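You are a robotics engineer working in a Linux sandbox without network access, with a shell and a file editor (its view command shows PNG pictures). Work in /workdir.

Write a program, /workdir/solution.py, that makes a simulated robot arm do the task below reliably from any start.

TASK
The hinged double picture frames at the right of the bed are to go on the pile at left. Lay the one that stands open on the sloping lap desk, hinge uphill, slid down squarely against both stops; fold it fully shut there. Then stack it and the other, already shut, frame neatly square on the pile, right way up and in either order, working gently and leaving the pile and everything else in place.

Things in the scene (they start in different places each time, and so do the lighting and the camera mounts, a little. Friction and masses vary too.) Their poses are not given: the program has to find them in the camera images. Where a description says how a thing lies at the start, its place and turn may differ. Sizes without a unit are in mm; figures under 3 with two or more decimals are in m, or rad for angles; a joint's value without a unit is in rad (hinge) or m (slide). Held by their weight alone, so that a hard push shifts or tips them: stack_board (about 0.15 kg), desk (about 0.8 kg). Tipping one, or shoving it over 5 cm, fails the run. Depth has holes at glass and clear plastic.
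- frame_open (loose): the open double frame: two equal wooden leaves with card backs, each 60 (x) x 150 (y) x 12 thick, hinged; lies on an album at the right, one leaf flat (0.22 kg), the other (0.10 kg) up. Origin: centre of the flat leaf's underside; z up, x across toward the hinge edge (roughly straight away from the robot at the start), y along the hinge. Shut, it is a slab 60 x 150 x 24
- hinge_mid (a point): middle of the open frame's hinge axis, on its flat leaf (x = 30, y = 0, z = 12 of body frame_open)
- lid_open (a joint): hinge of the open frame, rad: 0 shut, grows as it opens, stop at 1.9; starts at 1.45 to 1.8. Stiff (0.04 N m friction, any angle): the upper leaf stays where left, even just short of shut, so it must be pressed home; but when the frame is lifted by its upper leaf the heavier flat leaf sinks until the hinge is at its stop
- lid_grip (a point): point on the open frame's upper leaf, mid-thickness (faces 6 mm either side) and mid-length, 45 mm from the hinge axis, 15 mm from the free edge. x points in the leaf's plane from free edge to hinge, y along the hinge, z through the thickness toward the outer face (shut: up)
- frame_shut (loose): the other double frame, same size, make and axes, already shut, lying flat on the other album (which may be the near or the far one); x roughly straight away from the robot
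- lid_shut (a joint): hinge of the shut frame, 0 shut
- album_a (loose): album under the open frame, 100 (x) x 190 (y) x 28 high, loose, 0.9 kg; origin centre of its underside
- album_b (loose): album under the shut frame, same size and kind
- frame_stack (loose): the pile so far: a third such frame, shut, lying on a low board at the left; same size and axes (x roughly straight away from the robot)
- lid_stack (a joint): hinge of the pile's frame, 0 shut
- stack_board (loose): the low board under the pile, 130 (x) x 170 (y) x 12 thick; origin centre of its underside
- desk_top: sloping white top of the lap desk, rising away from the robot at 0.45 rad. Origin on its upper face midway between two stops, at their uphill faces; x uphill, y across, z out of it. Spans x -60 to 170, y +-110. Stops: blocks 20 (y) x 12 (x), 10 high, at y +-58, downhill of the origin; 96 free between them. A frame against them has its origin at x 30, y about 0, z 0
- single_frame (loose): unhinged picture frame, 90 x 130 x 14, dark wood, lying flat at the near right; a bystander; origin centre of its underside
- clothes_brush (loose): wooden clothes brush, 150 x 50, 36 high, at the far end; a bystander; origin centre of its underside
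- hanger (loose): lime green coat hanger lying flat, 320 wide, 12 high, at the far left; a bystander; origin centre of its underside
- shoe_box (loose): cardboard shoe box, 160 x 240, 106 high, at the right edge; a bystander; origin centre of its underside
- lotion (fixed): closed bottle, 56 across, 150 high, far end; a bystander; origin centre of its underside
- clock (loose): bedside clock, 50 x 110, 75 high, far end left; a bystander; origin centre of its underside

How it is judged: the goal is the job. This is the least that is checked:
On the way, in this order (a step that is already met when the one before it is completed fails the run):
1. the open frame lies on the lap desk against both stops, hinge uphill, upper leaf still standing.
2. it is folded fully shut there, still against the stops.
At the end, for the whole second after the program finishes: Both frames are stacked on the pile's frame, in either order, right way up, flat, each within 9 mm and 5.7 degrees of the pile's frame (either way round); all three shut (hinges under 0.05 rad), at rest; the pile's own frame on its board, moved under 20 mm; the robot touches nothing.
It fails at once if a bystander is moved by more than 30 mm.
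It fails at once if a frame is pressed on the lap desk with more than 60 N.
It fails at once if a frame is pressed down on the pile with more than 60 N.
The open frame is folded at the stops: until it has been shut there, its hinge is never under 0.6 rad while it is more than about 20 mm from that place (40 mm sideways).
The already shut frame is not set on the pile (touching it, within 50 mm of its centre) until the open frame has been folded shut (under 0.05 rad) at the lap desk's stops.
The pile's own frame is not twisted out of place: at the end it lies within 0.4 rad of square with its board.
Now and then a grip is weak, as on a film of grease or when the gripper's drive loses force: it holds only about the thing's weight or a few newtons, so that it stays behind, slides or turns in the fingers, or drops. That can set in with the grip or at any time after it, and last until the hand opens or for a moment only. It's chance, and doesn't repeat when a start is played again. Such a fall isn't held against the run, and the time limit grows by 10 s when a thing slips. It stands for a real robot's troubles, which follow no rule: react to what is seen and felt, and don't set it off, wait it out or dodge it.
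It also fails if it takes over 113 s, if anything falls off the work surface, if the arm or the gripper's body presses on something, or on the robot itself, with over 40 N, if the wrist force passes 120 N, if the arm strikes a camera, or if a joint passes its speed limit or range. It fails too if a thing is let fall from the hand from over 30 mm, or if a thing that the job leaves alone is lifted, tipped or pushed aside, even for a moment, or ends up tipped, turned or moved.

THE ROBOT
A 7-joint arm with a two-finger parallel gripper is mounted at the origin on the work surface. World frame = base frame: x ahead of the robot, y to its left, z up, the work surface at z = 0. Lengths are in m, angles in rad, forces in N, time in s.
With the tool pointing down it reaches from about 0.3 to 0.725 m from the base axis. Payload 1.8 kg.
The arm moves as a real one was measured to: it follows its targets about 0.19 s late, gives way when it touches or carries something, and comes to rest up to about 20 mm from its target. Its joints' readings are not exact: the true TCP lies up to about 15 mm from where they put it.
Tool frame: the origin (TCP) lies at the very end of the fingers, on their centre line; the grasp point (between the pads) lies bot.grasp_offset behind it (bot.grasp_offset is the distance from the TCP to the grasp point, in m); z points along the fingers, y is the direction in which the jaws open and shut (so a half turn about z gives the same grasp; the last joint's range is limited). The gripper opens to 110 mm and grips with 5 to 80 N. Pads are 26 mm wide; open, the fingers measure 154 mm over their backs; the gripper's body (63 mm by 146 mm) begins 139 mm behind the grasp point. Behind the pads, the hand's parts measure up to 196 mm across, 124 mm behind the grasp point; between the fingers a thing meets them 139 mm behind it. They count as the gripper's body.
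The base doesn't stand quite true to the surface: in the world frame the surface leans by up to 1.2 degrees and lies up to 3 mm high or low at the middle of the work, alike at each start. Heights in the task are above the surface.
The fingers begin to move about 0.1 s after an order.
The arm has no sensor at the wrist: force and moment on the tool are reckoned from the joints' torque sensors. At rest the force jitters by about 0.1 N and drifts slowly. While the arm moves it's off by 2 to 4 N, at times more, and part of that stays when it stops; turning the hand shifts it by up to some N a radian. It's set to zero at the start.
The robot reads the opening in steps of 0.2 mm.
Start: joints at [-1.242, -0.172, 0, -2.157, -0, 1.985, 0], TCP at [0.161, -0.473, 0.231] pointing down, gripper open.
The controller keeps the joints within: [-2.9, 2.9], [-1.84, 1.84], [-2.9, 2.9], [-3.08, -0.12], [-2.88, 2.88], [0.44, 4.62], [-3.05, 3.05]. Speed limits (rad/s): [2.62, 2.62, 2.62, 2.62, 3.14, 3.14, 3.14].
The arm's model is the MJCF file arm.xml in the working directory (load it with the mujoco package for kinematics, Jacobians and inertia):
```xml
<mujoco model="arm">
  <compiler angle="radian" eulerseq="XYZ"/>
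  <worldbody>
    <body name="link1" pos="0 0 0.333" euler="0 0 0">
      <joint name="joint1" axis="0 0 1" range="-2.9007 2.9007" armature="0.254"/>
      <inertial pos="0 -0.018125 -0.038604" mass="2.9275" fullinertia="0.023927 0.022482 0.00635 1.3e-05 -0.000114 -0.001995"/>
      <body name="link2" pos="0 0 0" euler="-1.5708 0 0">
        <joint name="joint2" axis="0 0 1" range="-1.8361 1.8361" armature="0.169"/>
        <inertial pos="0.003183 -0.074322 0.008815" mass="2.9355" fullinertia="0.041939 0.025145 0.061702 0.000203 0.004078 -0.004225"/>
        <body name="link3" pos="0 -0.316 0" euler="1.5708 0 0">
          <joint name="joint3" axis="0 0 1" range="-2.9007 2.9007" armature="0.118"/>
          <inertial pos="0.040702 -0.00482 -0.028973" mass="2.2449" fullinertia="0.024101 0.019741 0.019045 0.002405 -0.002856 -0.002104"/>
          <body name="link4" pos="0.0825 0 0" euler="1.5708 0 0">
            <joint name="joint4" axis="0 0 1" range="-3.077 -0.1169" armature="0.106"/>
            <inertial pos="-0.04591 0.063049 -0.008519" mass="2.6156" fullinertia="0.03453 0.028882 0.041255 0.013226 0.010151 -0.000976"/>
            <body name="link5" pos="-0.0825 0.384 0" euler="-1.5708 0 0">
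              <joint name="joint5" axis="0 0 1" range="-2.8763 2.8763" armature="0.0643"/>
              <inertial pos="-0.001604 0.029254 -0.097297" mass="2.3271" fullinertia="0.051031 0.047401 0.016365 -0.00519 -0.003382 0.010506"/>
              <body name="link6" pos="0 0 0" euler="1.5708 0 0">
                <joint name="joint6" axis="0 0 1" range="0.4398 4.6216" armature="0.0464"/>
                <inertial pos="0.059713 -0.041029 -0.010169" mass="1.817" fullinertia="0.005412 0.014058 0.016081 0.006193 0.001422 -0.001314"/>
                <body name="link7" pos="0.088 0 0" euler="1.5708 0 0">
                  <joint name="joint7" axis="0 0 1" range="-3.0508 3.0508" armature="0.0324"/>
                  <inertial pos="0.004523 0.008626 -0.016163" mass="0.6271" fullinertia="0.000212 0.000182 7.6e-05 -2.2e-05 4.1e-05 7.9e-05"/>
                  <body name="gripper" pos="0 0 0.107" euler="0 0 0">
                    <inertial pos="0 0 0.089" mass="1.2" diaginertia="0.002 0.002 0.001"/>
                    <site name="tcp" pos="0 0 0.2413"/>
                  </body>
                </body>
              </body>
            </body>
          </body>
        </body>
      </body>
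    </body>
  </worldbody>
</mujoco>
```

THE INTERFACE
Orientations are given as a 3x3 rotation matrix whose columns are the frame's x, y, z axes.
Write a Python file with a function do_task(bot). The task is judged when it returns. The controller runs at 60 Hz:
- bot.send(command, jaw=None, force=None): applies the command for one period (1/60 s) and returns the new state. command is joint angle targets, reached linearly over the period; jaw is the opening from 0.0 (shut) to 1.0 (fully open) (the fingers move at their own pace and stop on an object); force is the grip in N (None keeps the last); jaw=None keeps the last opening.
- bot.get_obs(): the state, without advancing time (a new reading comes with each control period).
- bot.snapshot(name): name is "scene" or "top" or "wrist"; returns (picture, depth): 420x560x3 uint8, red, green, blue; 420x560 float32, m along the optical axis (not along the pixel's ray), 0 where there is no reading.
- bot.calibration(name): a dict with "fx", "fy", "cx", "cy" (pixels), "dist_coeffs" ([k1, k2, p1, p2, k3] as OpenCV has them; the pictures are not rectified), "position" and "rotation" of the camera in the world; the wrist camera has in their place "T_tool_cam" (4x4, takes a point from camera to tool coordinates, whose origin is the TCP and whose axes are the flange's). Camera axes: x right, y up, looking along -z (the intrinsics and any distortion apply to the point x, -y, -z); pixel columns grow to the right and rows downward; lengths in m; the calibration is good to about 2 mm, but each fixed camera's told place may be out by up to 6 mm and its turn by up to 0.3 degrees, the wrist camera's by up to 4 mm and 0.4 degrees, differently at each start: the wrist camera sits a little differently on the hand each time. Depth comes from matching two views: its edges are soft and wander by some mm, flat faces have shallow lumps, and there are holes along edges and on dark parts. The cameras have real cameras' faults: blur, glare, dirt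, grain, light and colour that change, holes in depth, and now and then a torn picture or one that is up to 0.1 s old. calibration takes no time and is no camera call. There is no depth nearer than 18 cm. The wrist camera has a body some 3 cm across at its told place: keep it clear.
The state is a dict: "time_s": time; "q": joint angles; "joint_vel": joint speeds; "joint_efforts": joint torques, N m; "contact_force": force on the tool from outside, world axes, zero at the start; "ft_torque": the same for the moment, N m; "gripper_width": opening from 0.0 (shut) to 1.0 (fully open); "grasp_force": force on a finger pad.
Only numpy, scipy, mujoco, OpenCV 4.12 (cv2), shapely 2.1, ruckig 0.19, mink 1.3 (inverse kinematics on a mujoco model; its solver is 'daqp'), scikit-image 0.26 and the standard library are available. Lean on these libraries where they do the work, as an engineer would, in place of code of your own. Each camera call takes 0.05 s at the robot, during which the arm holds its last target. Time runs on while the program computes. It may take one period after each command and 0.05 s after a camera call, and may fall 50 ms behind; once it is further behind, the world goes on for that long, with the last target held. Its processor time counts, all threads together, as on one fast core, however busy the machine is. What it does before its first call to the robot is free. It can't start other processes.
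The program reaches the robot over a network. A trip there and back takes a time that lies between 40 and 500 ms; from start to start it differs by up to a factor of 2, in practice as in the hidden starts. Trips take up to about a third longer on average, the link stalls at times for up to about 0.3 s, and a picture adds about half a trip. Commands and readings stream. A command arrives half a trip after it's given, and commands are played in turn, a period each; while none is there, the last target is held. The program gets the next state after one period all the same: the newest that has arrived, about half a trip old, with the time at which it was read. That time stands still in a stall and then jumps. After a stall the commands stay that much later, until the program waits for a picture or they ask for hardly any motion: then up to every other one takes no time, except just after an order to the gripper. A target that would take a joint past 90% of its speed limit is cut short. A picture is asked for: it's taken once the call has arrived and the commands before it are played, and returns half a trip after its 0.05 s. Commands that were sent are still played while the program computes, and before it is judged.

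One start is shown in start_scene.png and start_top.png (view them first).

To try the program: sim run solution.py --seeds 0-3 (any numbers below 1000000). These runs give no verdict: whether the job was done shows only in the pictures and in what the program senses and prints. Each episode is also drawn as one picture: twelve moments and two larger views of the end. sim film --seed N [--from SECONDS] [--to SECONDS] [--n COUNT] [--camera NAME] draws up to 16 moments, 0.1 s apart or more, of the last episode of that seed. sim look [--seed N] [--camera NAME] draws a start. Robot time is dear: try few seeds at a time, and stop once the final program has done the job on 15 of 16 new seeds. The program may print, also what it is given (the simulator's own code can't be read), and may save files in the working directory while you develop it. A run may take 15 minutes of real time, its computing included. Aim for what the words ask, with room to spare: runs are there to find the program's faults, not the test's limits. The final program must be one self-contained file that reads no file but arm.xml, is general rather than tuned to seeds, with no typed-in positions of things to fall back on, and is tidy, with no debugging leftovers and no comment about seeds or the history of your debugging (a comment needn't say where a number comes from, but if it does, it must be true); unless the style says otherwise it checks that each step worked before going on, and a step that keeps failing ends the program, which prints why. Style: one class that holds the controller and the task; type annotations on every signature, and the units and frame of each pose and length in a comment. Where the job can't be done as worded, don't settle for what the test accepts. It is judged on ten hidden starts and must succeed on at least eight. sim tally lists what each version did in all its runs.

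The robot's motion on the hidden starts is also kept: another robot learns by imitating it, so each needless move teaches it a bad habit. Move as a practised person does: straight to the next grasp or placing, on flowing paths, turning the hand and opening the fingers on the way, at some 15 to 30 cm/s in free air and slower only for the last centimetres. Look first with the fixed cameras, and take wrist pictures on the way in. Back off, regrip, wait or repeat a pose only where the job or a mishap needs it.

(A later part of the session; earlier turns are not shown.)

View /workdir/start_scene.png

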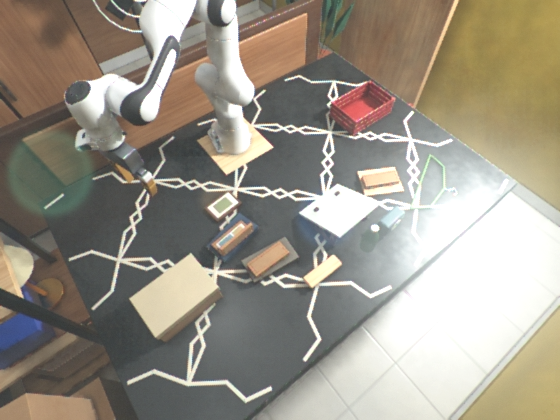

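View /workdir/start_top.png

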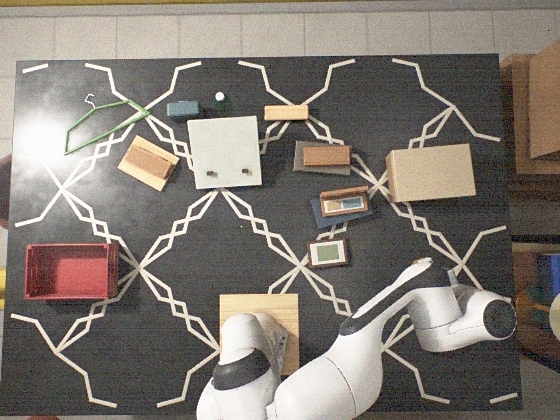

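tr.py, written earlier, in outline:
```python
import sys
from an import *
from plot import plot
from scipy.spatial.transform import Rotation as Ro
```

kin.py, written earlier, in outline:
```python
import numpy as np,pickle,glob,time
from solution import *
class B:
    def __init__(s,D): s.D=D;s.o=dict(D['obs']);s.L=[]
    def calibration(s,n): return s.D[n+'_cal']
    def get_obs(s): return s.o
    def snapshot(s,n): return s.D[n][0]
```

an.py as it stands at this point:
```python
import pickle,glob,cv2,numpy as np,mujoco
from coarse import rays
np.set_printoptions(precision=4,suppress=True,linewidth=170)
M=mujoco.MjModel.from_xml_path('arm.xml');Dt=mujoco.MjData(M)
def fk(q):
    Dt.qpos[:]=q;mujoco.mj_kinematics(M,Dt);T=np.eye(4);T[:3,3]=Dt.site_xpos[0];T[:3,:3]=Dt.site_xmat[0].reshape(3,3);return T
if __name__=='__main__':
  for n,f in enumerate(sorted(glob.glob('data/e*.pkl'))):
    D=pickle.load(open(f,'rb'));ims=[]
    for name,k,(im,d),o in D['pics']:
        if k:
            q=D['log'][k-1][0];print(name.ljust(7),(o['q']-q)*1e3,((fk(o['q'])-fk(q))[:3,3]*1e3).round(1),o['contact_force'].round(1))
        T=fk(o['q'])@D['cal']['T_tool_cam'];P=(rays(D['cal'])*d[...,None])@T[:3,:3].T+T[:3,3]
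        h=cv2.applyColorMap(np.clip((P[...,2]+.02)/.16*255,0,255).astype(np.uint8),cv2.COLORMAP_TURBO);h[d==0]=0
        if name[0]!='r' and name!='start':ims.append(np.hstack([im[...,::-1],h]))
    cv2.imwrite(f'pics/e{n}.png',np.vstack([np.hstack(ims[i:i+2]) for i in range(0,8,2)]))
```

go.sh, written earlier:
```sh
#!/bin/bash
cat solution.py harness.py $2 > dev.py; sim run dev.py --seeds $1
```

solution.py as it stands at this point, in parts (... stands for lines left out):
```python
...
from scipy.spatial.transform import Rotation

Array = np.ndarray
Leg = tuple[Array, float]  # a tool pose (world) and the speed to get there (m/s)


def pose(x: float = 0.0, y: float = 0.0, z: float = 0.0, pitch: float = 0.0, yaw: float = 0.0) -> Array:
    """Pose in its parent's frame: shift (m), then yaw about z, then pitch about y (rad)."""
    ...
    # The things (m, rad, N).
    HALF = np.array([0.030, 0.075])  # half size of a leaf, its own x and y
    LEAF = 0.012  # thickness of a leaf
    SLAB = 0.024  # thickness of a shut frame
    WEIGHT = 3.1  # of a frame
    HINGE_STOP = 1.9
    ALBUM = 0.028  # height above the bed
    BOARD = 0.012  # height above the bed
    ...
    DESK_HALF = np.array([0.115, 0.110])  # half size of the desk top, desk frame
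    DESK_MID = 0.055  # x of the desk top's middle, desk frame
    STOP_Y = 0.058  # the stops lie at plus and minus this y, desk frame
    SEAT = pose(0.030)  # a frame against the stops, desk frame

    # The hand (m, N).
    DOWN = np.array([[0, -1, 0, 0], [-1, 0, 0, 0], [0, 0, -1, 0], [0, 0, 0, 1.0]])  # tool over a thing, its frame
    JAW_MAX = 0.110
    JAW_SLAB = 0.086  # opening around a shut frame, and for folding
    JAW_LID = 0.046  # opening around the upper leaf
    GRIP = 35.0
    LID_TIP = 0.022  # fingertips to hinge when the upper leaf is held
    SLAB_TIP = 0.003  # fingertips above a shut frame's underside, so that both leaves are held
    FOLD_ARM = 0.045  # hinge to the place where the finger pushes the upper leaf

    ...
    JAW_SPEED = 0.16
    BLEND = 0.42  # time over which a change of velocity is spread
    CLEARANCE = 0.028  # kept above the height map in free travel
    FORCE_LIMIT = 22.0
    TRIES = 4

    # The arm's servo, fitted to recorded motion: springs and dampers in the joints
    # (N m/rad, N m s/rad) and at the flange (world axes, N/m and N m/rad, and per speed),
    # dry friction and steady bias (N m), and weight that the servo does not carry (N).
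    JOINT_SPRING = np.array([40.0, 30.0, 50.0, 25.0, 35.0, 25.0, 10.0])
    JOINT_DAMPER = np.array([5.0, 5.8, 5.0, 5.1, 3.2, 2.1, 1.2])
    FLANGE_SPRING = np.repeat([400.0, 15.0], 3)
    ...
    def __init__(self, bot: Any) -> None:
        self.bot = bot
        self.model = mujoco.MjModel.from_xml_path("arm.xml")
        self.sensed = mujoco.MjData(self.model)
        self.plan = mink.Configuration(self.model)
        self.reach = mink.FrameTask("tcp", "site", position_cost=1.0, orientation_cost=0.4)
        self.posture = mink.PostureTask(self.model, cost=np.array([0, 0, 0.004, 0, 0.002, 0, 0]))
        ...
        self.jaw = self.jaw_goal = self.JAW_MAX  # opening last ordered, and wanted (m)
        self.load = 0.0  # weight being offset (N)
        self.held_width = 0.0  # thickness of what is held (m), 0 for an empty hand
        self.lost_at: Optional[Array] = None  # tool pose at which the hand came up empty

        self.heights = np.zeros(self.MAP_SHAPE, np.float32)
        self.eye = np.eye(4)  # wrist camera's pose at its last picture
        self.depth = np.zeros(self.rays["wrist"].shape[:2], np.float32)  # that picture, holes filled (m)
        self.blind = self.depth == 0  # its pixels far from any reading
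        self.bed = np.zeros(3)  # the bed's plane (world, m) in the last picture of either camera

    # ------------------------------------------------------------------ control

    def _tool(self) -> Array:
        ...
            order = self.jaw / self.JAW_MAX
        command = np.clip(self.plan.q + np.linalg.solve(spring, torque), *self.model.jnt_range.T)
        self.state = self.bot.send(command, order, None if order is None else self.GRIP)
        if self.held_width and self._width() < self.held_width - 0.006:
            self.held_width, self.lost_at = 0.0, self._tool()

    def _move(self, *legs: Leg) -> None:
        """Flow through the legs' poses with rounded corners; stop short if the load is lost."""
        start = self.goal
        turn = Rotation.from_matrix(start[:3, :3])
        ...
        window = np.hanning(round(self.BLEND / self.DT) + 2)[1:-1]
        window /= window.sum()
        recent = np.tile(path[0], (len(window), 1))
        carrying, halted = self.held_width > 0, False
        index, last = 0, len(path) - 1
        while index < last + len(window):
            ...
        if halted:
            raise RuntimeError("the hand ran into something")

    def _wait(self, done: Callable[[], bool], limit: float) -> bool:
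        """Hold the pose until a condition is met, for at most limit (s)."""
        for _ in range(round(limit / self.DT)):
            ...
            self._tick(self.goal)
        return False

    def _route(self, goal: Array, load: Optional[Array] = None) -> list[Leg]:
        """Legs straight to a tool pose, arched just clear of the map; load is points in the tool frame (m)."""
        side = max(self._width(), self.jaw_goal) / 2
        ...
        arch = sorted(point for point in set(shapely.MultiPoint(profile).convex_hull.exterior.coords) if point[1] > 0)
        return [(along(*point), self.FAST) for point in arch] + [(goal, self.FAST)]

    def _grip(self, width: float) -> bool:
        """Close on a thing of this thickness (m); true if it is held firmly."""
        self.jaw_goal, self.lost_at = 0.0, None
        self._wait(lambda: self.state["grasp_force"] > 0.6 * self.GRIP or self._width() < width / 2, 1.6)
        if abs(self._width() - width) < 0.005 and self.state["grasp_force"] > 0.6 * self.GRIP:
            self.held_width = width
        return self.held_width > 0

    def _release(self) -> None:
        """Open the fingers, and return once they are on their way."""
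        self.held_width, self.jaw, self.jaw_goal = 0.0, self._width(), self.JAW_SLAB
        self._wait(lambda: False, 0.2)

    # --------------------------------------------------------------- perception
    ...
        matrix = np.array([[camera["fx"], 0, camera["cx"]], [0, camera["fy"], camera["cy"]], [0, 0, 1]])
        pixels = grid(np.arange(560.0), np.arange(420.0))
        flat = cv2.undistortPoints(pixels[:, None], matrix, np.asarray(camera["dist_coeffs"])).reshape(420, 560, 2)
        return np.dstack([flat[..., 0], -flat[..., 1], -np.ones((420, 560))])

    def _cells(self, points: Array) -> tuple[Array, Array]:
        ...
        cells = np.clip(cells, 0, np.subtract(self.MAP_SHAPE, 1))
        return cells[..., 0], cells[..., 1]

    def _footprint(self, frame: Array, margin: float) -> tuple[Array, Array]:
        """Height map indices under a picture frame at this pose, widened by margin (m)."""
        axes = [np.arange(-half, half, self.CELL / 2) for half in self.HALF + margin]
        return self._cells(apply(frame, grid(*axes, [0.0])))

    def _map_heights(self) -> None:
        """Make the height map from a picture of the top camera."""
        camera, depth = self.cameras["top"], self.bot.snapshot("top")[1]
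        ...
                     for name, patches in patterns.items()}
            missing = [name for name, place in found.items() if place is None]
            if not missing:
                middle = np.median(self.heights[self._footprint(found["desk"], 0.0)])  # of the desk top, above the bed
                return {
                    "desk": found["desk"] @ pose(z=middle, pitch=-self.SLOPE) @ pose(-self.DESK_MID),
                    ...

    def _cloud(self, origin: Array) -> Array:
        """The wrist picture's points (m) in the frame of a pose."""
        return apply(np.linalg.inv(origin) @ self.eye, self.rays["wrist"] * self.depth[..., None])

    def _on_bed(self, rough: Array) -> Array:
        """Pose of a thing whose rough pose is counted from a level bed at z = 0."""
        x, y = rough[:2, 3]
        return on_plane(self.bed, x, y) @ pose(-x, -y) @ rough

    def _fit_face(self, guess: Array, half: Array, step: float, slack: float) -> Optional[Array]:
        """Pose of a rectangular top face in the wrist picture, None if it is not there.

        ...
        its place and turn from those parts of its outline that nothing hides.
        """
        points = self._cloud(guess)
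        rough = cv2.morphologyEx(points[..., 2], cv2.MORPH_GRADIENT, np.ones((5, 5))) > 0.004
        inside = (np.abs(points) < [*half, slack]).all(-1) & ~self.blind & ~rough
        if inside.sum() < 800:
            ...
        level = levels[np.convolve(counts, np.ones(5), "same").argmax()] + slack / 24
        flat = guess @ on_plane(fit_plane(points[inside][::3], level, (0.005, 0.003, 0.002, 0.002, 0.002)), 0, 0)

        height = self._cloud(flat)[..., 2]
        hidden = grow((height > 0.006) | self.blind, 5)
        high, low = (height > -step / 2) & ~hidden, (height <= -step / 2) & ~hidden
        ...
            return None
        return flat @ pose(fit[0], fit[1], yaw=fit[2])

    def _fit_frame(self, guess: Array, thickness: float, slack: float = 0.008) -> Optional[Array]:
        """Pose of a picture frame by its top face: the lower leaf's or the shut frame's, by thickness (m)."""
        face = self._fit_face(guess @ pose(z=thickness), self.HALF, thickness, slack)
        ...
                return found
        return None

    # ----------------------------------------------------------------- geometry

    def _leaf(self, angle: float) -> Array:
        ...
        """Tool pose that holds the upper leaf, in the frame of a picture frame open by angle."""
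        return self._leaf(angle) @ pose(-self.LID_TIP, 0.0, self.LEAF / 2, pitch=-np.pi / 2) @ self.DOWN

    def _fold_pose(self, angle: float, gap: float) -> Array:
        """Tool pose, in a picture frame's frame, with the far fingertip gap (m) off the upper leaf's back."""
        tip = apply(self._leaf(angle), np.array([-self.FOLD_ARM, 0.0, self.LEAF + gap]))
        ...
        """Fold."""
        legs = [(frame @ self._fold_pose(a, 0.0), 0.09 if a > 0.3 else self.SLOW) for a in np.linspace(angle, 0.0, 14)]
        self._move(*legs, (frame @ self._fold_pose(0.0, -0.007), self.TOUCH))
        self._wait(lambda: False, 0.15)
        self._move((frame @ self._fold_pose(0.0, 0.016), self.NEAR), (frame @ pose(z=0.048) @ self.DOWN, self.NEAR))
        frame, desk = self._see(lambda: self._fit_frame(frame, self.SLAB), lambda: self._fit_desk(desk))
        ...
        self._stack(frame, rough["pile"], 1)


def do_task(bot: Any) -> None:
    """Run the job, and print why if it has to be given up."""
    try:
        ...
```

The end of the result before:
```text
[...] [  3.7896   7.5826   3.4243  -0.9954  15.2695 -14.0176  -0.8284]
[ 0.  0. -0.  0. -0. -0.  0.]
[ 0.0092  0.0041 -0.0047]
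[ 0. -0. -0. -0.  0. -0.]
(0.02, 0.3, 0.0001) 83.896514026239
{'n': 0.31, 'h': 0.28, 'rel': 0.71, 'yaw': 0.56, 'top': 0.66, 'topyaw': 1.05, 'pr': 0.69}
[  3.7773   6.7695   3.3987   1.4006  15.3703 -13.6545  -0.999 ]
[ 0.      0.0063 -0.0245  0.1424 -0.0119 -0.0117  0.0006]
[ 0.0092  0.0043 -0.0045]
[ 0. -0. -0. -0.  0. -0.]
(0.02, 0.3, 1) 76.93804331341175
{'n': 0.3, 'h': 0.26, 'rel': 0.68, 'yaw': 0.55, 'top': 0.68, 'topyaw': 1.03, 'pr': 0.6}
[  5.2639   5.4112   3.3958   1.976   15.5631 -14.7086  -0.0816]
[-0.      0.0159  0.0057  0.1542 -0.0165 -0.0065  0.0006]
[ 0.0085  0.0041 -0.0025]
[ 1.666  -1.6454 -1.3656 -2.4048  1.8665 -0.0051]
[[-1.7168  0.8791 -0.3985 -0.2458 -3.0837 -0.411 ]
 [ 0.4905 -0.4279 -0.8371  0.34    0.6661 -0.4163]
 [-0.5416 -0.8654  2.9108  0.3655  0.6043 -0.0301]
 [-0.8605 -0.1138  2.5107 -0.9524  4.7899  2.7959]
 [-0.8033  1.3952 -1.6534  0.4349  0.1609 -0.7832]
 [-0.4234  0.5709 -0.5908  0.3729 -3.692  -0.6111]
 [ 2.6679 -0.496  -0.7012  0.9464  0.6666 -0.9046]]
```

```bash
cd /workdir; python tr.py data/r23168414.pkl; cat > rest.py <<'E'
from tr import *
import sys
for f in sys.argv[1:]:
    D=load(f);L=D['log'];w=np.array([l[1]['grasp_force'] for l in L]);ks=np.nonzero((w[1:]>20)&(w[:-1]<=20))[0]
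    e=lambda q,k:((fk(q)-fk(L[k][2]))[:3,3]*1e3).round(1).tolist()
    print(f,'grip',[e(L[k-3][1]['q'],k-3) for k in ks]);print('   pics',[e(p[3]['q'],p[1]-1) for p in D['pics'][1:]])
E
python rest.py data/r*.pkl
```

View /workdir/pics/p.png

```text
delay 15 T 30.8583 [0.0, 1.6, 5.7, 8.4, 11.5, 14.5, 17.5, 19.9, 24.1, 27.1]
data/r23088429.pkl grip [[0.9, -0.1, 2.2], [0.7, -0.6, 1.2], [0.3, 0.6, 2.3]]
   pics [[1.2, -0.5, 2.1], [0.4, 0.7, 0.7], [-0.1, 0.2, 1.8], [-0.1, -0.2, 0.5], [0.6, -1.4, 1.2], [0.6, -0.0, 1.9], [1.0, 0.0, 2.2], [0.8, -0.5, 1.6], [0.5, -0.3, 1.7]]
data/r23131889.pkl grip [[-0.0, -0.1, 2.4]]
   pics [[0.2, -0.6, 2.2], [-0.2, -0.2, 1.2], [-0.5, -0.2, 1.7]]
data/r23168414.pkl grip [[0.3, -0.0, 1.6], [0.8, 0.3, 2.1], [0.4, 0.5, 2.9]]
   pics [[0.4, -0.4, 2.2], [1.0, -0.1, 1.9], [0.5, 0.2, 1.8], [0.5, 0.2, 1.2], [0.4, 0.1, 1.7], [0.9, -0.4, 1.7], [1.0, 0.7, 2.7], [0.9, 0.0, 1.8], [0.8, -0.1, 1.7]]
data/r23169104.pkl grip [[0.7, 0.0, 1.9], [0.5, -0.7, 1.4], [0.6, 0.5, 2.4]]
   pics [[0.9, -0.5, 1.9], [0.2, -0.1, 1.1], [-1.8, -0.2, 2.4], [-0.2, -0.6, 0.5], [-0.0, 1.0, 0.3], [0.5, 0.0, 2.0], [1.6, 1.0, 2.2], [1.1, 0.6, 1.1], [0.5, -0.2, 2.0]]
data/r23169349.pkl grip [[0.4, -0.0, 2.7], [0.6, 0.5, 0.4], [1.6, 0.1, 2.3]]
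   pics [[0.4, -0.6, 2.5], [-0.3, -0.5, 1.0], [-0.4, 0.0, 2.1], [-0.4, -0.1, -0.3], [-0.1, 0.5, 1.2], [0.2, -0.1, 2.0], [1.8, -0.2, 2.2], [0.7, 0.7, 1.9], [0.2, -0.2, 2.0]]
```

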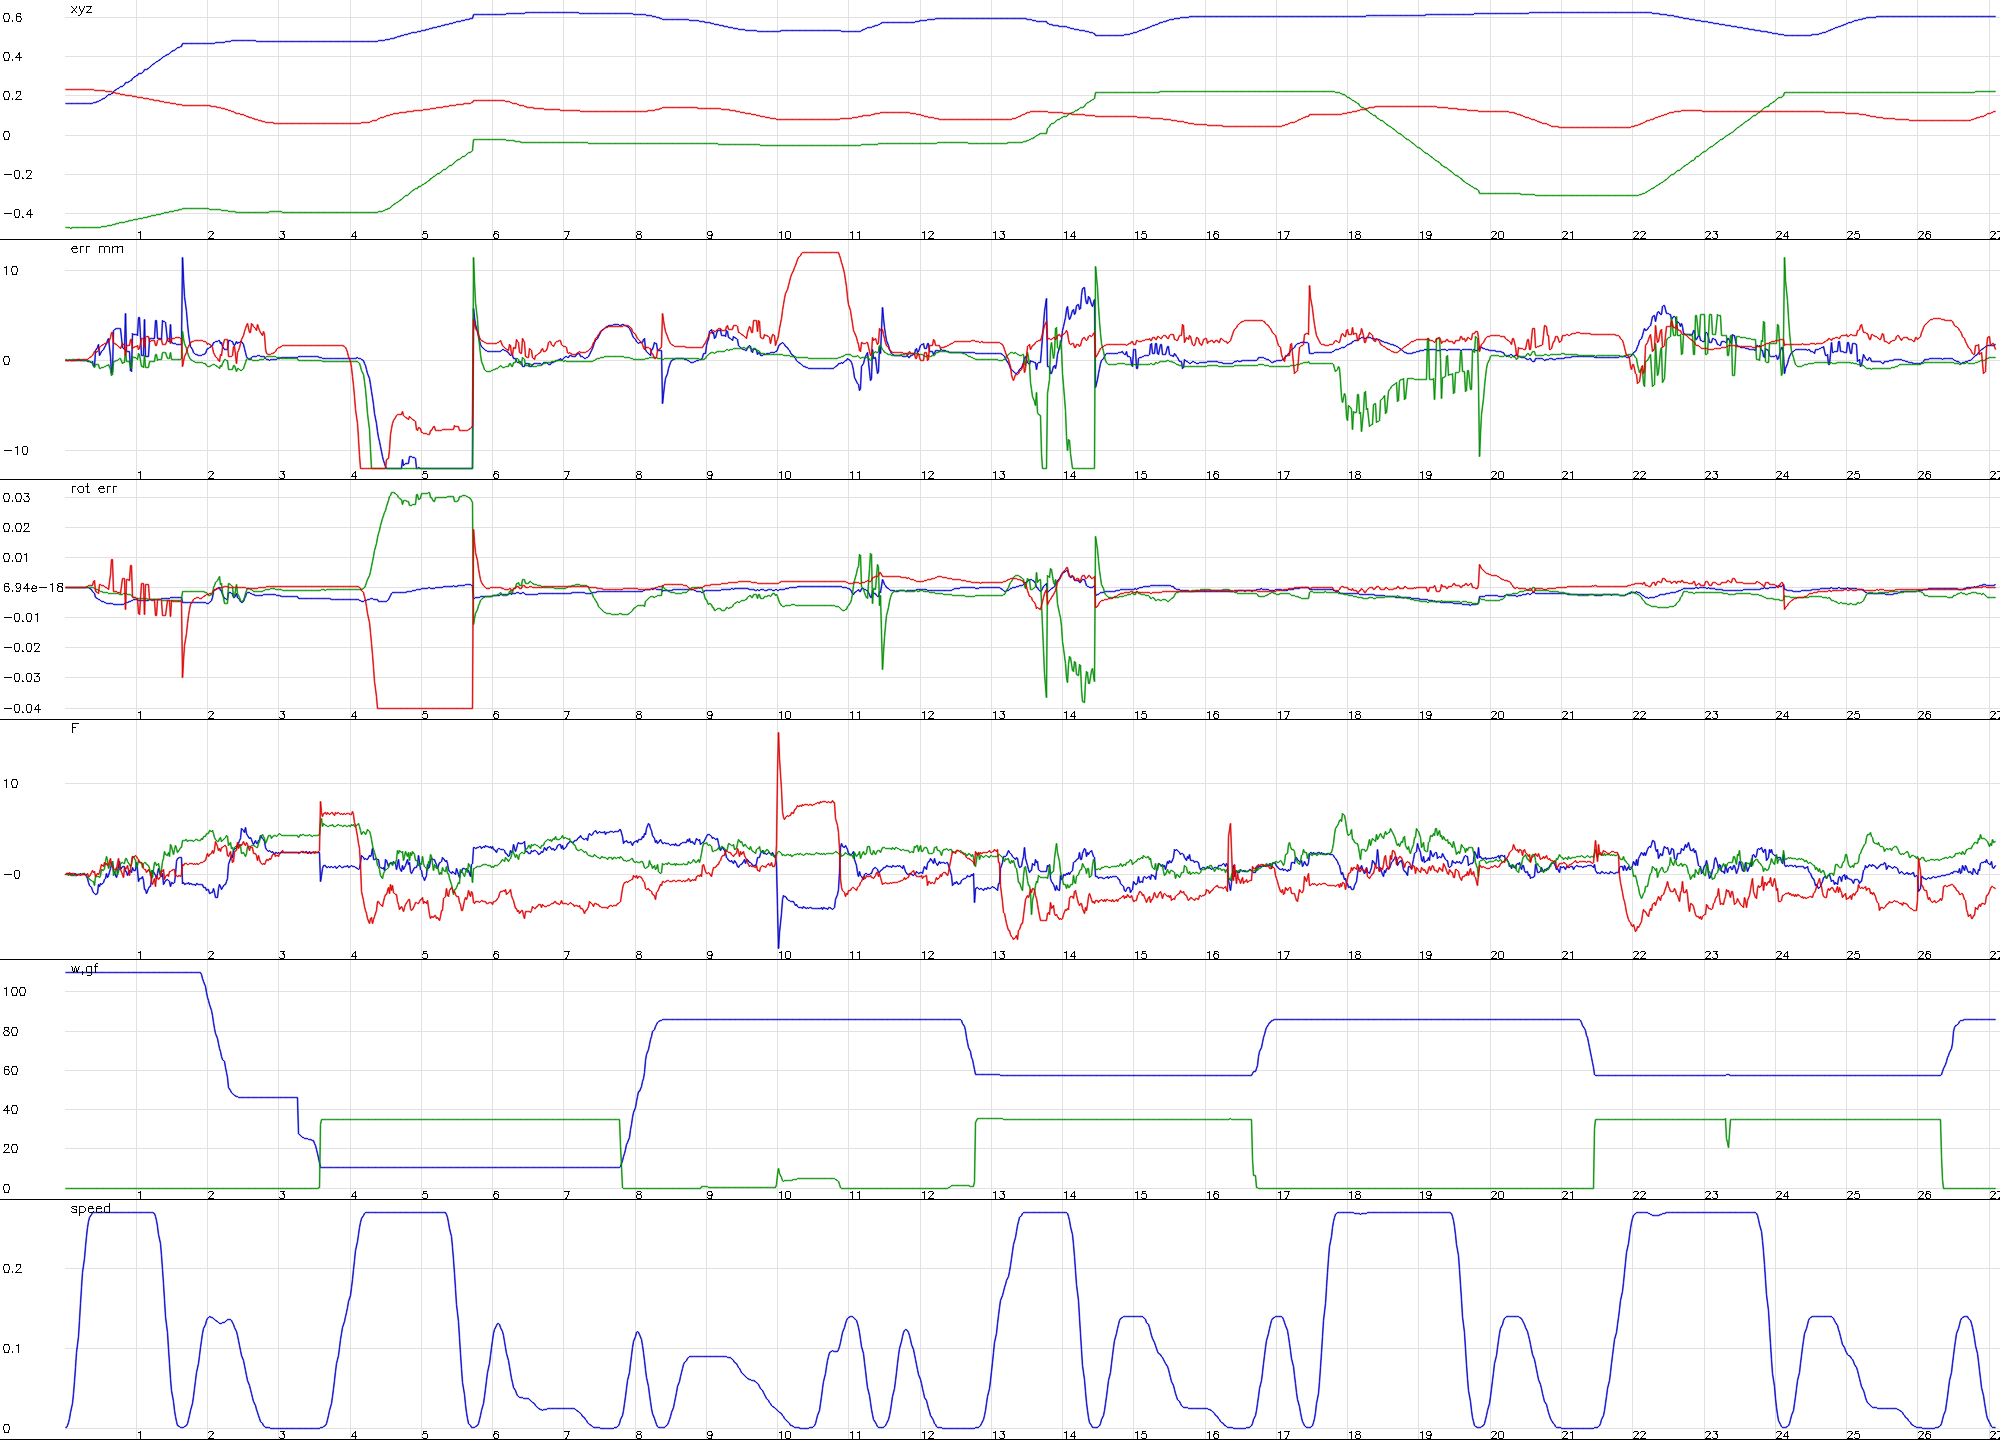

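```bash
cd /workdir; python - <<'E'
s=open('solution.py').read()
def rep(a,b,n=1):
    global s
    assert s.count(a)==n,(a,s.count(a))
    s=s.replace(a,b)
def between(a,b,new):
    global s
    i=s.index(a);j=s.index(b,i);s=s[:i]+new+s[j:]

rep('''Leg = tuple[Array, float]  # a tool pose (world) and the speed to get there (m/s)
''','''Leg = tuple[Array, float]  # a tool pose (world) and the speed to get there (m/s)
Sighting = tuple[Array, float]  # a picture frame's pose (world) and its hinge's opening (rad)
''')
rep('''    SLAB = 0.024  # thickness of a shut frame
''','''    SLAB = 0.024  # thickness of a shut frame
    INNER_FACE = 0.0103  # mean height of the lower leaf's face with its sunken picture
''')
rep("SLAB_TIP = 0.003","SLAB_TIP = 0.0025")
rep("FORCE_LIMIT = 22.0","FORCE_LIMIT = 20.0")
rep("    SAG = 2.5\n","""    SAG = 1.4
    JOINT_ZERO = np.array([0.0038, 0.0076, 0.0034, -0.001, 0.0153, -0.014, -0.0008])  # true minus read angle (rad)
""")
rep('''    # The arm's servo, fitted to recorded motion: springs and dampers in the joints
    # (N m/rad, N m s/rad) and at the flange (world axes, N/m and N m/rad, and per speed),
    # dry friction and steady bias (N m), and weight that the servo does not carry (N).
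''','''    # A model of the arm, matched to recorded motion and pictures: the servo's springs and dampers
    # in the joints (N m/rad, N m s/rad) and at the flange (world axes; N/m, N m/rad; N s/m,
    # N m s/rad), dry friction and steady bias (N m), and weight that the servo does not carry (N).
''')
rep('''        self.sensed = mujoco.MjData(self.model)
''','''        self.model.qpos0[:] = -self.JOINT_ZERO
        self.sensed = mujoco.MjData(self.model)
''')
between("        self.lost_at: Optional","        self.heights = np.zeros",'''        self.last_held = self.goal  # tool pose at the last reading with something in the hand
        self.force = np.zeros(3)  # smoothed force on the tool (world, N)

''')
rep('''in the last picture of either camera
''','''in the last picture of either camera
        self.desk = np.eye(4)  # the desk's pose when last seen
''')
rep('''        if self.held_width and self._width() < self.held_width - 0.006:
            self.held_width, self.lost_at = 0.0, self._tool()
''','''        self.force += 0.2 * (self.state["contact_force"] - self.force)
        if self.held_width:
            self.last_held = self._tool()
            if self._width() < self.held_width - 0.007:
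                self.held_width = 0.0
''')
rep('''    def _move(self, *legs: Leg) -> None:
        """Flow through the legs' poses with rounded corners; stop short if the load is lost."""''',
'''    def _move(self, *legs: Leg) -> bool:
        """Flow through the legs' poses with rounded corners; false if a lost load or a bump cut that short."""''')
between("        carrying, halted =","    def _wait(",'''        carrying, bumped = self.held_width > 0, False
        limit = max(self.FORCE_LIMIT, np.linalg.norm(self.force) + 3.0)
        index, last = 0, len(path) - 1
        while index < last + len(window):
            recent = np.vstack([recent[1:], path[min(index, last)]])
            point = window @ recent
            tool = pose(*point[:3])
            tool[:3, :3] = (Rotation.from_rotvec(point[3:]) * turn).as_matrix()
            self._tick(tool)
            if np.linalg.norm(self.force) > limit:
                bumped = True
                break
            if carrying and not self.held_width:
                last = min(last, index)
            index += 1
        if bumped:
            print("The hand met something; yielding.")
            self.plan.update(self.state["q"])
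            self.goal, self.speed = self._tool(), np.zeros(7)
            self._wait(lambda: np.linalg.norm(self.force) < self.FORCE_LIMIT / 2, 0.8)
        return not bumped and carrying == (self.held_width > 0)

''')
between("    def _route(","    def _grip(",'''    def _route(self, start: Array, goal: Array, held: Optional[Array]) -> list[Leg]:
        """Legs straight between tool poses, arched just clear of the map; held: a frame's pose in the tool frame."""
        side = max(self._width(), self.jaw_goal) / 2
        parts = [grid([-0.013, 0.013], [-side - back, side + back], [z]) for back, z in ((0.005, 0), (0.022, -0.06))]
        if held is not None:
            parts.append(apply(held, grid(np.linspace(-1, 1, 3), np.linspace(-1, 1, 7), [0.0]) * [*self.HALF, 0.0]))
        points = np.vstack(parts)  # the lowest parts of hand and load, tool frame (m)
        turn = Rotation.from_matrix(goal[:3, :3] @ start[:3, :3].T).as_rotvec()
        obstacles = ndimage.maximum_filter(self.heights, 7)

        def along(share: float, rise: float) -> Array:
            tool = pose(*(start[:3, 3] + share * (goal[:3, 3] - start[:3, 3]) + [0.0, 0.0, rise]))
            tool[:3, :3] = Rotation.from_rotvec(share * turn).as_matrix() @ start[:3, :3]
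            return tool

        profile = [(0.0, 0.0), (1.0, 0.0), (0.5, -1.0)]  # share of the way, and rise above the straight line (m)
        for share in np.linspace(0.04, 0.96, 24):
            world = apply(along(share, 0.0), points)
            profile.append((share, max(0.0, (obstacles[self._cells(world)] + self.CLEARANCE - world[:, 2]).max())))
        arch = sorted(point for point in set(shapely.MultiPoint(profile).convex_hull.exterior.coords) if point[1] > 0)
        return [(along(*point), self.FAST) for point in arch] + [(goal, self.FAST)]

    def _travel(self, goal: Array, lift: float = 0.0, held: Optional[Array] = None) -> bool:
        """Rise by lift (m) and go to a tool pose; false if the frame held (pose in the tool frame) is lost."""
        for _ in range(self.TRIES):
            start = pose(z=lift) @ self.goal
            if self._move((start, self.NEAR), *self._route(start, goal, held)):
                return True
            if held is not None and not self.held_width:
                return False
            lift = 0.06
        raise RuntimeError("the way is blocked")

''')
rep("self.jaw_goal, self.lost_at = 0.0, None","self.jaw_goal, self.last_held = 0.0, self.goal")
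rep('''        self._wait(lambda: self.state["grasp_force"] > 0.6 * self.GRIP or self._width() < width / 2, 1.6)
        if abs(self._width() - width) < 0.005 and self.state["grasp_force"] > 0.6 * self.GRIP:
            self.held_width = width
        return self.held_width > 0
''','''
        def firm() -> bool:
            return abs(self._width() - width) < 0.005 and self.state["grasp_force"] > 0.6 * self.GRIP

        self._wait(lambda: firm() or self._width() < width / 2, 1.8)
        self.held_width = width if firm() else 0.0
        return firm()
''')
rep("self._wait(lambda: False, 0.2)","self._wait(lambda: False, 0.15)")
rep("return np.dstack([flat[..., 0], -flat[..., 1], -np.ones((420, 560))])","return np.dstack([flat[..., 0], -flat[..., 1], -np.ones((420, 560))]).astype(np.float32)")
between("    def _footprint(","    def _map_heights(",'''    def _footprint(self, centre: Array, half: Any) -> tuple[Array, Array]:
        """Height map indices under a rectangle with this pose and half size (m)."""
        return self._cells(apply(centre, grid(*[np.arange(-size, size, self.CELL / 2) for size in half], [0.0])))

    def _above_map(self, points: Array) -> Array:
        """How far (m) points (world) stand above the things in the height map."""
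        return points[..., 2] - points[..., :2] @ self.bed[:2] - self.bed[2] - self.heights[self._cells(points)]

''')
rep('''middle = np.median(self.heights[self._footprint(found["desk"], 0.0)])  # of the desk top, above the bed''','''middle = np.median(self.heights[self._footprint(found["desk"], (0.04, 0.08))])''')
rep('''        return apply(np.linalg.inv(origin) @ self.eye, self.rays["wrist"] * self.depth[..., None])
''','''        return cv2.transform(self.rays["wrist"] * self.depth[..., None], (np.linalg.inv(origin) @ self.eye)[:3])

    def _surfaces(self, height: Array) -> Array:
        """Number the smooth surfaces in the wrist picture from its pixels' heights (m); 0 is none."""
        smooth = cv2.morphologyEx(height, cv2.MORPH_GRADIENT, np.ones((5, 5))) < 0.0045
        return cv2.connectedComponents((smooth & ~self.blind).astype(np.uint8), connectivity=4)[1]
''')
rep('''    def _fit_face(''','''    def _levelled(self, frame: Array) -> Array:
        """The same place and turn, parallel to the bed."""
        level = on_plane(self.bed, *frame[:2, 3]) @ pose(yaw=heading(frame))
        level[:3, 3] = frame[:3, 3]
        return level

    def _fit_face(''')
between("        rough = cv2.morphologyEx(points","        height = self._cloud(flat)",'''        surfaces = self._surfaces(points[..., 2])
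        inside = (np.abs(points) < [*half, slack]).all(-1) & (surfaces > 0)
        sizes = np.bincount(surfaces[inside], minlength=1)
        if sizes.max() < 800:
            return None
        inside &= surfaces == sizes.argmax()
        flat = guess @ on_plane(fit_plane(points[inside][::3], 0.0, (slack, 0.004, 0.002, 0.002)), 0.0, 0.0)

''')
between("    def _fit_frame(","    # ----------------------------------------------------------------- geometry",'''    def _fit_frame(self, guess: Array, shut: bool, slack: float = 0.008) -> Optional[Array]:
        """Pose of a picture frame by its top face, which lies within slack (m) of the guessed height."""
        height, step = (self.SLAB, self.SLAB) if shut else (self.INNER_FACE, self.LEAF)
        face = self._fit_face(guess @ pose(z=height), self.HALF, step, slack)
        return None if face is None else face @ pose(z=-height)

    def _fit_desk(self, guess: Array) -> Optional[Array]:
        """Pose of the desk top."""
        face = self._fit_face(guess @ pose(self.DESK_MID), self.DESK_HALF, 0.03, 0.02)
        return None if face is None else face @ pose(-self.DESK_MID)

    def _hinge_angle(self, frame: Array) -> Optional[float]:
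        """Opening (rad) of the frame at this pose, None if no upper leaf stands over it in the picture."""
        hinge = frame @ self._leaf(0.0)
        points = self._cloud(hinge)
        radius = np.hypot(points[..., 0], points[..., 2])
        points = points[(np.abs(points[..., 1]) < 0.07) & (np.abs(radius - 0.053) < 0.013) & ~self.blind]
        points = points[(points[:, 2] > 0.012) & (self._above_map(apply(hinge, points)) > 0.025)]
        angles = np.arange(0.3, self.HINGE_STOP + 0.15, 0.01)
        through = np.outer(np.sin(angles), points[:, 0]) + np.outer(np.cos(angles), points[:, 2])
        counts = (np.abs(through - self.LEAF / 2) < self.LEAF / 2 + 0.001).sum(1)
        if counts.max() < 500:
            return None
        return min(float(angles[counts > 0.9 * counts.max()].mean()), self.HINGE_STOP)

    def _fit_open(self, guess: Array) -> Optional[Sighting]:
        """An open frame near a guessed pose."""
        frame = self._fit_frame(guess, False, 0.007)
        angle = None if frame is None else self._hinge_angle(frame)
        return None if angle is None else (frame, angle)

    def _fit_stray(self) -> Optional[Sighting]:
        """A frame, open or shut, anywhere in the wrist picture where the height map has none."""
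        points = self._cloud(np.eye(4))
        surfaces = self._surfaces(points[..., 2])
        sizes = np.bincount(surfaces[(self._above_map(points) > 0.005) & (self.depth > 0.25)], minlength=1)
        for number in np.argsort(-sizes):
            patch = points[surfaces == number][::3] if number and sizes[number] > 800 else None
            if patch is None or np.median(self._above_map(patch)) < 0.005:
                continue
            flat = on_plane(fit_plane(patch, patch[:, 2].mean(), (0.1, 0.004, 0.002)), *patch[:, :2].mean(0))
            outline = apply(np.linalg.inv(flat), patch)[:, :2].astype(np.float32)
            centre, size, degrees = cv2.minAreaRect(outline)
            if not (0.03 < min(size) < 0.068 and 0.08 < max(size) < 0.158):
                continue
            # Of the two ways round, take the one that the last joint can follow.
            lowest = np.arctan2(flat[1, 3], flat[0, 3]) - 1.2
            yaw = (np.radians(degrees) + np.pi / 2 * (size[0] > size[1]) - lowest) % np.pi + lowest
            face = self._fit_face(flat @ pose(*centre, yaw=yaw), self.HALF, self.LEAF, 0.006)
            if face is not None:
                return self._frame_under(face)
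        return None

    def _frame_under(self, face: Array) -> Sighting:
        """The frame that a leaf's visible face (pose of its centre) belongs to."""
        lower = face @ pose(z=-self.INNER_FACE)
        angle = self._hinge_angle(lower)
        if angle is not None:
            return lower, angle
        on_desk = (np.abs((np.linalg.inv(self.desk) @ face)[:2, 3] - [self.DESK_MID, 0.0]) < self.DESK_HALF).all()
        up = (self.desk if on_desk else self._levelled(face))[:3, 2] @ face[:3, :3]  # the ground's normal, face frame
        even = on_desk or np.ptp(self.heights[self._footprint(face, self.HALF)]) < 0.016
        angle = max(0.0, float(np.arctan2(-up[0], up[2]))) if even and abs(up[1]) < 0.1 else 0.0
        return face @ pose(self.HALF[0], 0.0, -self.LEAF) @ np.linalg.inv(self._leaf(angle)), angle

    def _see(self, *finders: Callable[[], Any]) -> Optional[list[Any]]:
        """What the finders make of one wrist picture, which is taken again if one of them fails."""
        for _ in range(3):
            self._snap()
            found = [finder() for finder in finders]
            if all(result is not None for result in found):
                return found
        return None

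''')
between("    def _fold_pose(","def do_task(",'''    def _slab_grasp(self, height: float = SLAB_TIP) -> Array:
        """Tool pose astride a shut frame, in its frame, the fingertips at height (m) above its underside."""
        return pose(z=height) @ self.DOWN

    def _look_pose(self, shut: bool) -> Array:
        """Tool pose for a picture on the way in to a grasp, in the picture frame's frame."""
        return self._slab_grasp(0.085) if shut else pose(0.035, 0.0, 0.12) @ self.DOWN

    def _fold_pose(self, angle: float, gap: float) -> Array:
        """Tool pose, in a picture frame's frame, with the far fingertip gap (m) off the upper leaf's back."""
        tip = apply(self._leaf(angle), np.array([-self.FOLD_ARM, 0.0, self.LEAF + gap]))
        tilt = np.interp(angle, [0.0, self.HINGE_STOP], [0.25, self.HINGE_STOP - np.pi / 2])
        return pose(*tip, pitch=tilt) @ pose(-self.JAW_SLAB / 2) @ self.DOWN

    def _stop_gap(self, frame: Array) -> float:
        """The wider of the gaps (m) between a frame and the stops; infinite if it does not lie before both."""
        lie = np.linalg.inv(self.desk) @ frame
        gaps = apply(lie, grid([-self.HALF[0]], [-self.STOP_Y, self.STOP_Y], [0.0]))[:, 0]
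        print("DBG gaps", (gaps * 1e3).round(1), (lie[:3, 3] * 1e3).round(1), round(lean(lie), 3))
        return gaps.max() if abs(lie[1, 3]) < 0.015 and abs(lie[2, 3]) < 0.005 and gaps.min() > -0.005 else np.inf

    # --------------------------------------------------------------------- task

    def _approach(self, rough: Array, shut: bool, lift: float = 0.0) -> Sighting:
        """Go to a frame on its album (rough pose, z from the bed) and see how it lies."""
        self._travel(rough @ self._look_pose(shut), lift)
        cells = self._footprint(rough, (0.045, 0.093)) if shut else self._footprint(rough @ pose(0.016), (0.06, 0.093))
        self.heights[cells] = np.minimum(self.heights[cells], self.ALBUM)
        found = self._see(lambda: self._fit_frame(self._on_bed(rough), True) if shut else self._fit_open(self._on_bed(rough)))
        if found is None:
            return self._find_again(rough)
        return (self._levelled(found[0]), 0.0) if shut else (self._levelled(found[0][0]), found[0][1])

    def _find_again(self, near: Array) -> Sighting:
        """Let go, find the frame that should lie near a pose, and go to the look pose over it."""
        self._release()
        self.jaw_goal = self.JAW_MAX
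        ground = self.heights[self._footprint(near, (0.05, 0.05))].max()
        for aside, height in ((0.0, 0.14), (0.12, 0.22), (-0.12, 0.22)):
            self._travel(pose(near[0, 3], near[1, 3] + aside, ground + height) @ self.DOWN, 0.04)
            found = self._see(self._fit_stray)
            if found is not None:
                frame, angle = found[0]
                print("DBG stray", frame[:3, 3], Rotation.from_matrix(frame[:3, :3]).as_euler("ZYX"), angle)
                self._travel(frame @ self._look_pose(angle < 0.3))
                return frame, angle
        raise RuntimeError("the frame is not to be seen lying in a way that it can be picked up")

    def _take(self, grasp: Array, opening: float, width: float) -> bool:
        """Slide the fingers, this far open (m), down to a tool pose and grip a thing of this width (m)."""
        self.jaw_goal = opening
        gap = (np.linalg.inv(grasp) @ self.goal)[2, 3]  # negative: the hand is behind the grasp
        legs = [(grasp @ pose(z=0.65 * gap), self.NEAR), (grasp @ pose(z=-0.012), self.NEAR), (grasp, self.SLOW)]
        self.last_held = grasp
        return self._move(*legs) and self._grip(width)

    def _carry(self, goal: Array, held: Array, shut: bool, target: Callable[[], Optional[Array]]) -> Optional[list[Array]]:
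        """Carry the frame to a pose, and see both it and the target in one picture.

        Held is the frame's expected pose in the tool frame. Returns that pose as it is seen,
        for the frame may have slid or turned, and the target's pose; None if the frame is gone.
        """
        slide = 0.008 if shut else 0.018  # half the way that it can slide before it falls (m)
        if not self._travel(goal @ np.linalg.inv(held), 0.03 if shut else 0.045, held):
            return None
        found = self._see(lambda: self._fit_frame(self._tool() @ pose(z=slide) @ held, shut, slide + 0.012), target)
        if found is None:
            self._wait(lambda: not self.held_width, 0.5)
            if self.held_width:
                raise RuntimeError("the frame in the hand and the place for it are not both to be seen")
            return None
        seen = np.linalg.inv(self._tool()) @ found[0]
        diff = np.linalg.inv(held) @ seen
        print("DBG held", (diff[:3, 3] * 1e3).round(1), Rotation.from_matrix(diff[:3, :3]).as_rotvec().round(3))
        # The flat pads keep the hinge square to the jaws' direction.
        return [seen @ pose(yaw=np.arctan2(-seen[1, 1], seen[1, 0]) % np.pi if False else np.arctan(seen[1, 1] / seen[1, 0])), found[1]]

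    def _seat(self, frame: Array, angle: float) -> Sighting:
        """Lay the open frame on the desk and slide it down to the stops; the hand ends ready to fold."""
        for _ in range(self.TRIES):
            if angle < 0.9:
                raise RuntimeError("the open frame has fallen shut away from the stops")
            found = self._take(frame @ self._lid_grasp(angle), self.JAW_LID, self.LEAF) and self._carry(
                self.desk @ self.SEAT @ pose(0.03, 0.0, 0.055), np.linalg.inv(self._lid_grasp(self.HINGE_STOP)),
                False, lambda: self._fit_desk(self.desk))
            if found:
                held, self.desk = found
                seat = self.desk @ self.SEAT
                hold = pose(pitch=-0.02) @ np.linalg.inv(held)  # the free edge lands first, and the hinge gives
                self._move((seat @ pose(0.015, 0.0, 0.014) @ hold, self.NEAR),
                           (seat @ pose(0.010, 0.0, -0.002) @ hold, 1.5 * self.TOUCH),
                           (seat @ pose(-0.005, 0.0, -0.002) @ hold, self.TOUCH))
                if self.held_width:
                    self._release()
                    self._move((seat @ self._fold_pose(self.HINGE_STOP, 0.008), self.NEAR))
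                    found = self._see(lambda: self._fit_open(seat), lambda: self._fit_desk(self.desk))
                    if found:
                        (frame, angle), self.desk = found
                        if self._stop_gap(frame) < self.STOP_GAP and angle > 1.2:
                            return frame, angle
            print("The open frame is not at the stops; looking for it.")
            frame, angle = self._find_again(self.last_held)
        raise RuntimeError("the open frame could not be laid against the stops")

    def _press_shut(self, frame: Array, angle: float) -> None:
        """Sweep the upper leaf down with the far fingertip, press it home, and rise astride the frame."""
        self.jaw_goal = self.JAW_SLAB
        legs = []
        if np.linalg.norm((frame @ self._fold_pose(angle, 0.008) - self.goal)[:3, 3]) > 0.02:
            legs = [(pose(z=0.025) @ frame @ self._fold_pose(angle, 0.015), self.NEAR)]
        legs += [(frame @ self._fold_pose(a, 0.003), 0.1 if a > 0.45 else self.SLOW)
                 for a in np.linspace(max(angle, 0.15), 0.15, 14)]
        self._move(*legs, (frame @ self._fold_pose(0.0, -0.004), self.TOUCH))
        self._move((frame @ self._fold_pose(0.0, 0.018), self.NEAR), (frame @ self._slab_grasp(0.048), self.NEAR))

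    def _fold(self, frame: Array, angle: float) -> Array:
        """Fold the frame shut against the stops; returns its pose."""
        for _ in range(self.TRIES):
            if angle > self.SHUT:
                self._press_shut(frame, angle)
            else:  # it is shut but has crept uphill: push it back by its hinge edge
                push = self.desk @ self.SEAT @ pose(self.HALF[0] - self.JAW_SLAB / 2 - 0.004)
                self.jaw_goal = self.JAW_SLAB
                self._move((frame @ self._slab_grasp(0.035), self.NEAR), (frame @ self._slab_grasp(0.006), self.SLOW),
                           (push @ self._slab_grasp(0.006), self.TOUCH),
                           (self.desk @ self.SEAT @ self._slab_grasp(0.048), self.NEAR))
            found = self._see(lambda: self._fit_face(frame @ pose(z=self.SLAB + 0.006), self.HALF, self.SLAB, 0.014),
                              lambda: self._fit_desk(self.desk))
            if found:
                self.desk = found[1]
            frame, angle = self._frame_under(found[0]) if found else self._find_again(frame)
            gap = self._stop_gap(frame)
            print("DBG fold", angle)
            if gap < self.STOP_GAP and angle <= self.SHUT:
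                return frame
            if gap > 0.015:
                raise RuntimeError("the frame left the stops while it was being folded")
            print("The frame is not yet shut against the stops.")
        raise RuntimeError("the frame could not be folded shut against the stops")

    def _lowering(self, place: Array, hold: Array) -> list[Leg]:
        """Legs that set a held frame down at a pose; hold is the tool's pose in the frame's frame.

        The hinge comes down on an arc about the place of the free edge, so that a lower leaf
        that has slipped from the pads and hangs open is shut without dragging on the pile.
        """
        legs = []
        for angle, speed in ((1.1, self.NEAR), (0.8, self.NEAR), (0.5, self.NEAR), (0.3, 0.1), (0.15, self.SLOW)):
            hinge = np.array([2 * self.HALF[0], 0.0, self.LEAF])  # from the lower leaf's free edge (m)
            legs.append((place @ pose(*(apply(pose(pitch=-angle), hinge) - hinge)) @ hold, speed))
        return legs + [(place @ pose(z=0.003) @ hold, 1.3 * self.TOUCH), (place @ pose(z=-0.005) @ hold, self.TOUCH)]

    def _stack(self, frame: Array, angle: float, top: Array, skew: Array) -> tuple[Array, Array]:
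        """Set a frame square on the pile, whose top frame lies about at the pose top.

        Skew is the top frame's pose in the frame of its ideal place. Returns the new top and skew.
        """
        for _ in range(self.TRIES):
            if angle > 0.5:
                self._press_shut(frame, angle)
            found = self._take(frame @ self._slab_grasp(), self.JAW_SLAB, 2 * self.HALF[0]) and self._carry(
                top @ pose(-0.085, 0.0, self.SLAB + 0.06), np.linalg.inv(self._slab_grasp()),
                True, lambda: self._fit_frame(top, True, 0.011))
            if found:
                held, top = found[0], self._levelled(found[1])
                place = top @ np.linalg.inv(skew) @ pose(z=self.SLAB)
                self._move(*self._lowering(place, np.linalg.inv(held)))
                if self.held_width:
                    self._release()
                    self._move((place @ self._slab_grasp(0.06), self.NEAR))
                    found = self._see(lambda: self._fit_frame(place, True))
                    if found:
                        lie = np.linalg.inv(place) @ found[0]
                        print("DBG placed", (lie[:3, 3] * 1e3).round(1), Rotation.from_matrix(lie[:3, :3]).as_rotvec().round(3))
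                        if np.linalg.norm(lie[:3, 3]) < 0.005 and abs(heading(lie)) < 0.05 and lean(lie) < self.SHUT:
                            cells = self._footprint(place, self.HALF + 0.003)
                            self.heights[cells] = np.median(self.heights[cells]) + self.SLAB
                            return self._levelled(found[0]), pose(*lie[:2, 3], yaw=heading(lie))
            print("The frame is not square on the pile; looking for it.")
            frame, angle = self._find_again(self.last_held)
        raise RuntimeError("a frame could not be stacked square on the pile")

    def run(self) -> None:
        """Do the whole job."""
        rough = self._survey()
        self.desk, pile = self._on_bed(rough["desk"]), self._on_bed(rough["pile"])
        folded = self._fold(*self._seat(*self._approach(rough["open"], False)))
        top, skew = self._stack(folded, 0.0, pile, np.eye(4))
        self._stack(*self._approach(rough["shut"], True), top, skew)
        print("Done: the frame is folded and both are on the pile.")


''')
rep("np.arctan2(-seen[1, 1], seen[1, 0]) % np.pi if False else ","")
rep('''    SEAT = pose(0.030)  # a frame against the stops, desk frame
''','''    SEAT = pose(0.030)  # a frame against the stops, desk frame
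    STOP_GAP = 0.0025  # a measured gap up to this counts as touching a stop
    SHUT = 0.03  # a measured opening up to this counts as shut
''')
rep("def _approach(self, rough: Array, shut: bool, lift: float = 0.0)","def _approach(self, rough: Array, shut: bool)")
rep("self._travel(rough @ self._look_pose(shut), lift)","self._travel(rough @ self._look_pose(shut))")
open('solution.py','w').write(s)
E
python - <<'E'
import sys;sys.path.insert(0,'/workdir')
import os;os.chdir('/workdir')
from kin import *
b=B(D);F=b.f=FrameStacker(b)
import an
q=D['obs']['q'];print(F._tool()-an.fk(q+F.JOINT_ZERO), F.plan.data.site('tcp').xpos-F._tool()[:3,3])
held=np.linalg.inv(F._lid_grasp(1.9));seen=held@pose(yaw=.03);print((seen@pose(yaw=np.arctan(seen[1,1]/seen[1,0])))-held)
E
./go.sh 1,5,6 || true
```

```text
[[0. 0. 0. 0.]
 [0. 0. 0. 0.]
 [0. 0. 0. 0.]
 [0. 0. 0. 0.]] [0. 0. 0.]
[[-0.  0.  0.  0.]
 [-0.  0.  0.  0.]
 [ 0.  0.  0.  0.]
 [ 0.  0.  0.  0.]]
seed 1: ran (15.57 s, 0.47 s of it while the program computed)
  peaks (forces smoothed over 0.04 s; joint_speed as a share of its limit): {'wrist_N': 10.55, 'joint_speed': 0.25}
  printed:
    DBG held [ 2.8  0.8 -1.6] [-0.     0.008 -0.003]
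    DBG gaps [-0.8 -0.4] [29.4 -3.7  0.1] 0.004
    DBG gaps [0.5 0.3] [30.4 -3.6 13.3] 0.001
    DBG fold 1.7400000000000013
    Traceback (most recent call last):
      File "/workdir/dev.py", line 781, in do_task
        r.fs=FrameStacker(r);r.fs.run()
                             ~~~~~~~~^^
      File "/workdir/dev.py", line 753, in run
        folded = self._fold(*self._seat(*self._approach(rough["open"], False)))
      File "/workdir/dev.py", line 703, in _fold
        raise RuntimeError("the frame left the stops while it was being folded")
    RuntimeError: the frame left the stops while it was being folded
    
    data/r23498725.pkl
seed 5: ran (15.58 s, 0.33 s of it while the program computed)
  peaks (forces smoothed over 0.04 s; joint_speed as a share of its limit): {'wrist_N': 9.12, 'joint_speed': 0.32}
  printed:
    DBG held [ 0.1  0.5 -0.2] [ 0.001 -0.006 -0.004]
    DBG gaps [-0.4 -0.5] [29.5 -2.4 -0. ] 0.005
    DBG gaps [0.3 0.7] [30.5 -2.5 13.3] 0.0
    DBG fold 1.6650000000000011
    Traceback (most recent call last):
      File "/workdir/dev.py", line 781, in do_task
        r.fs=FrameStacker(r);r.fs.run()
                             ~~~~~~~~^^
      File "/workdir/dev.py", line 753, in run
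        folded = self._fold(*self._seat(*self._approach(rough["open"], False)))
      File "/workdir/dev.py", line 703, in _fold
        raise RuntimeError("the frame left the stops while it was being folded")
    RuntimeError: the frame left the stops while it was being folded
    
    data/r23499383.pkl
seed 6: ran (14.14 s, 0.4 s of it while the program computed)
  peaks (forces smoothed over 0.04 s; joint_speed as a share of its limit): {'wrist_N': 7.3, 'joint_speed': 0.34}
  printed:
    DBG held [-0.7  1.8 -0.9] [-0.    -0.009 -0.007]
    DBG gaps [-0.7  0.4] [29.9 -1.8  0.1] 0.002
    DBG gaps [0.6 1. ] [30.8 -1.8 13.3] 0.002
    DBG fold 1.7050000000000012
    Traceback (most recent call last):
      File "/workdir/dev.py", line 781, in do_task
        r.fs=FrameStacker(r);r.fs.run()
                             ~~~~~~~~^^
      File "/workdir/dev.py", line 753, in run
        folded = self._fold(*self._seat(*self._approach(rough["open"], False)))
      File "/workdir/dev.py", line 703, in _fold
        raise RuntimeError("the frame left the stops while it was being folded")
    RuntimeError: the frame left the stops while it was being folded
    
    data/r23498615.pkl
seed 1 drawn, picture: /workdir/pics/film_16_1.png
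seed 5 drawn, picture: /workdir/pics/film_16_5.png
seed 6 drawn, picture: /workdir/pics/film_16_6.png
3 run
```

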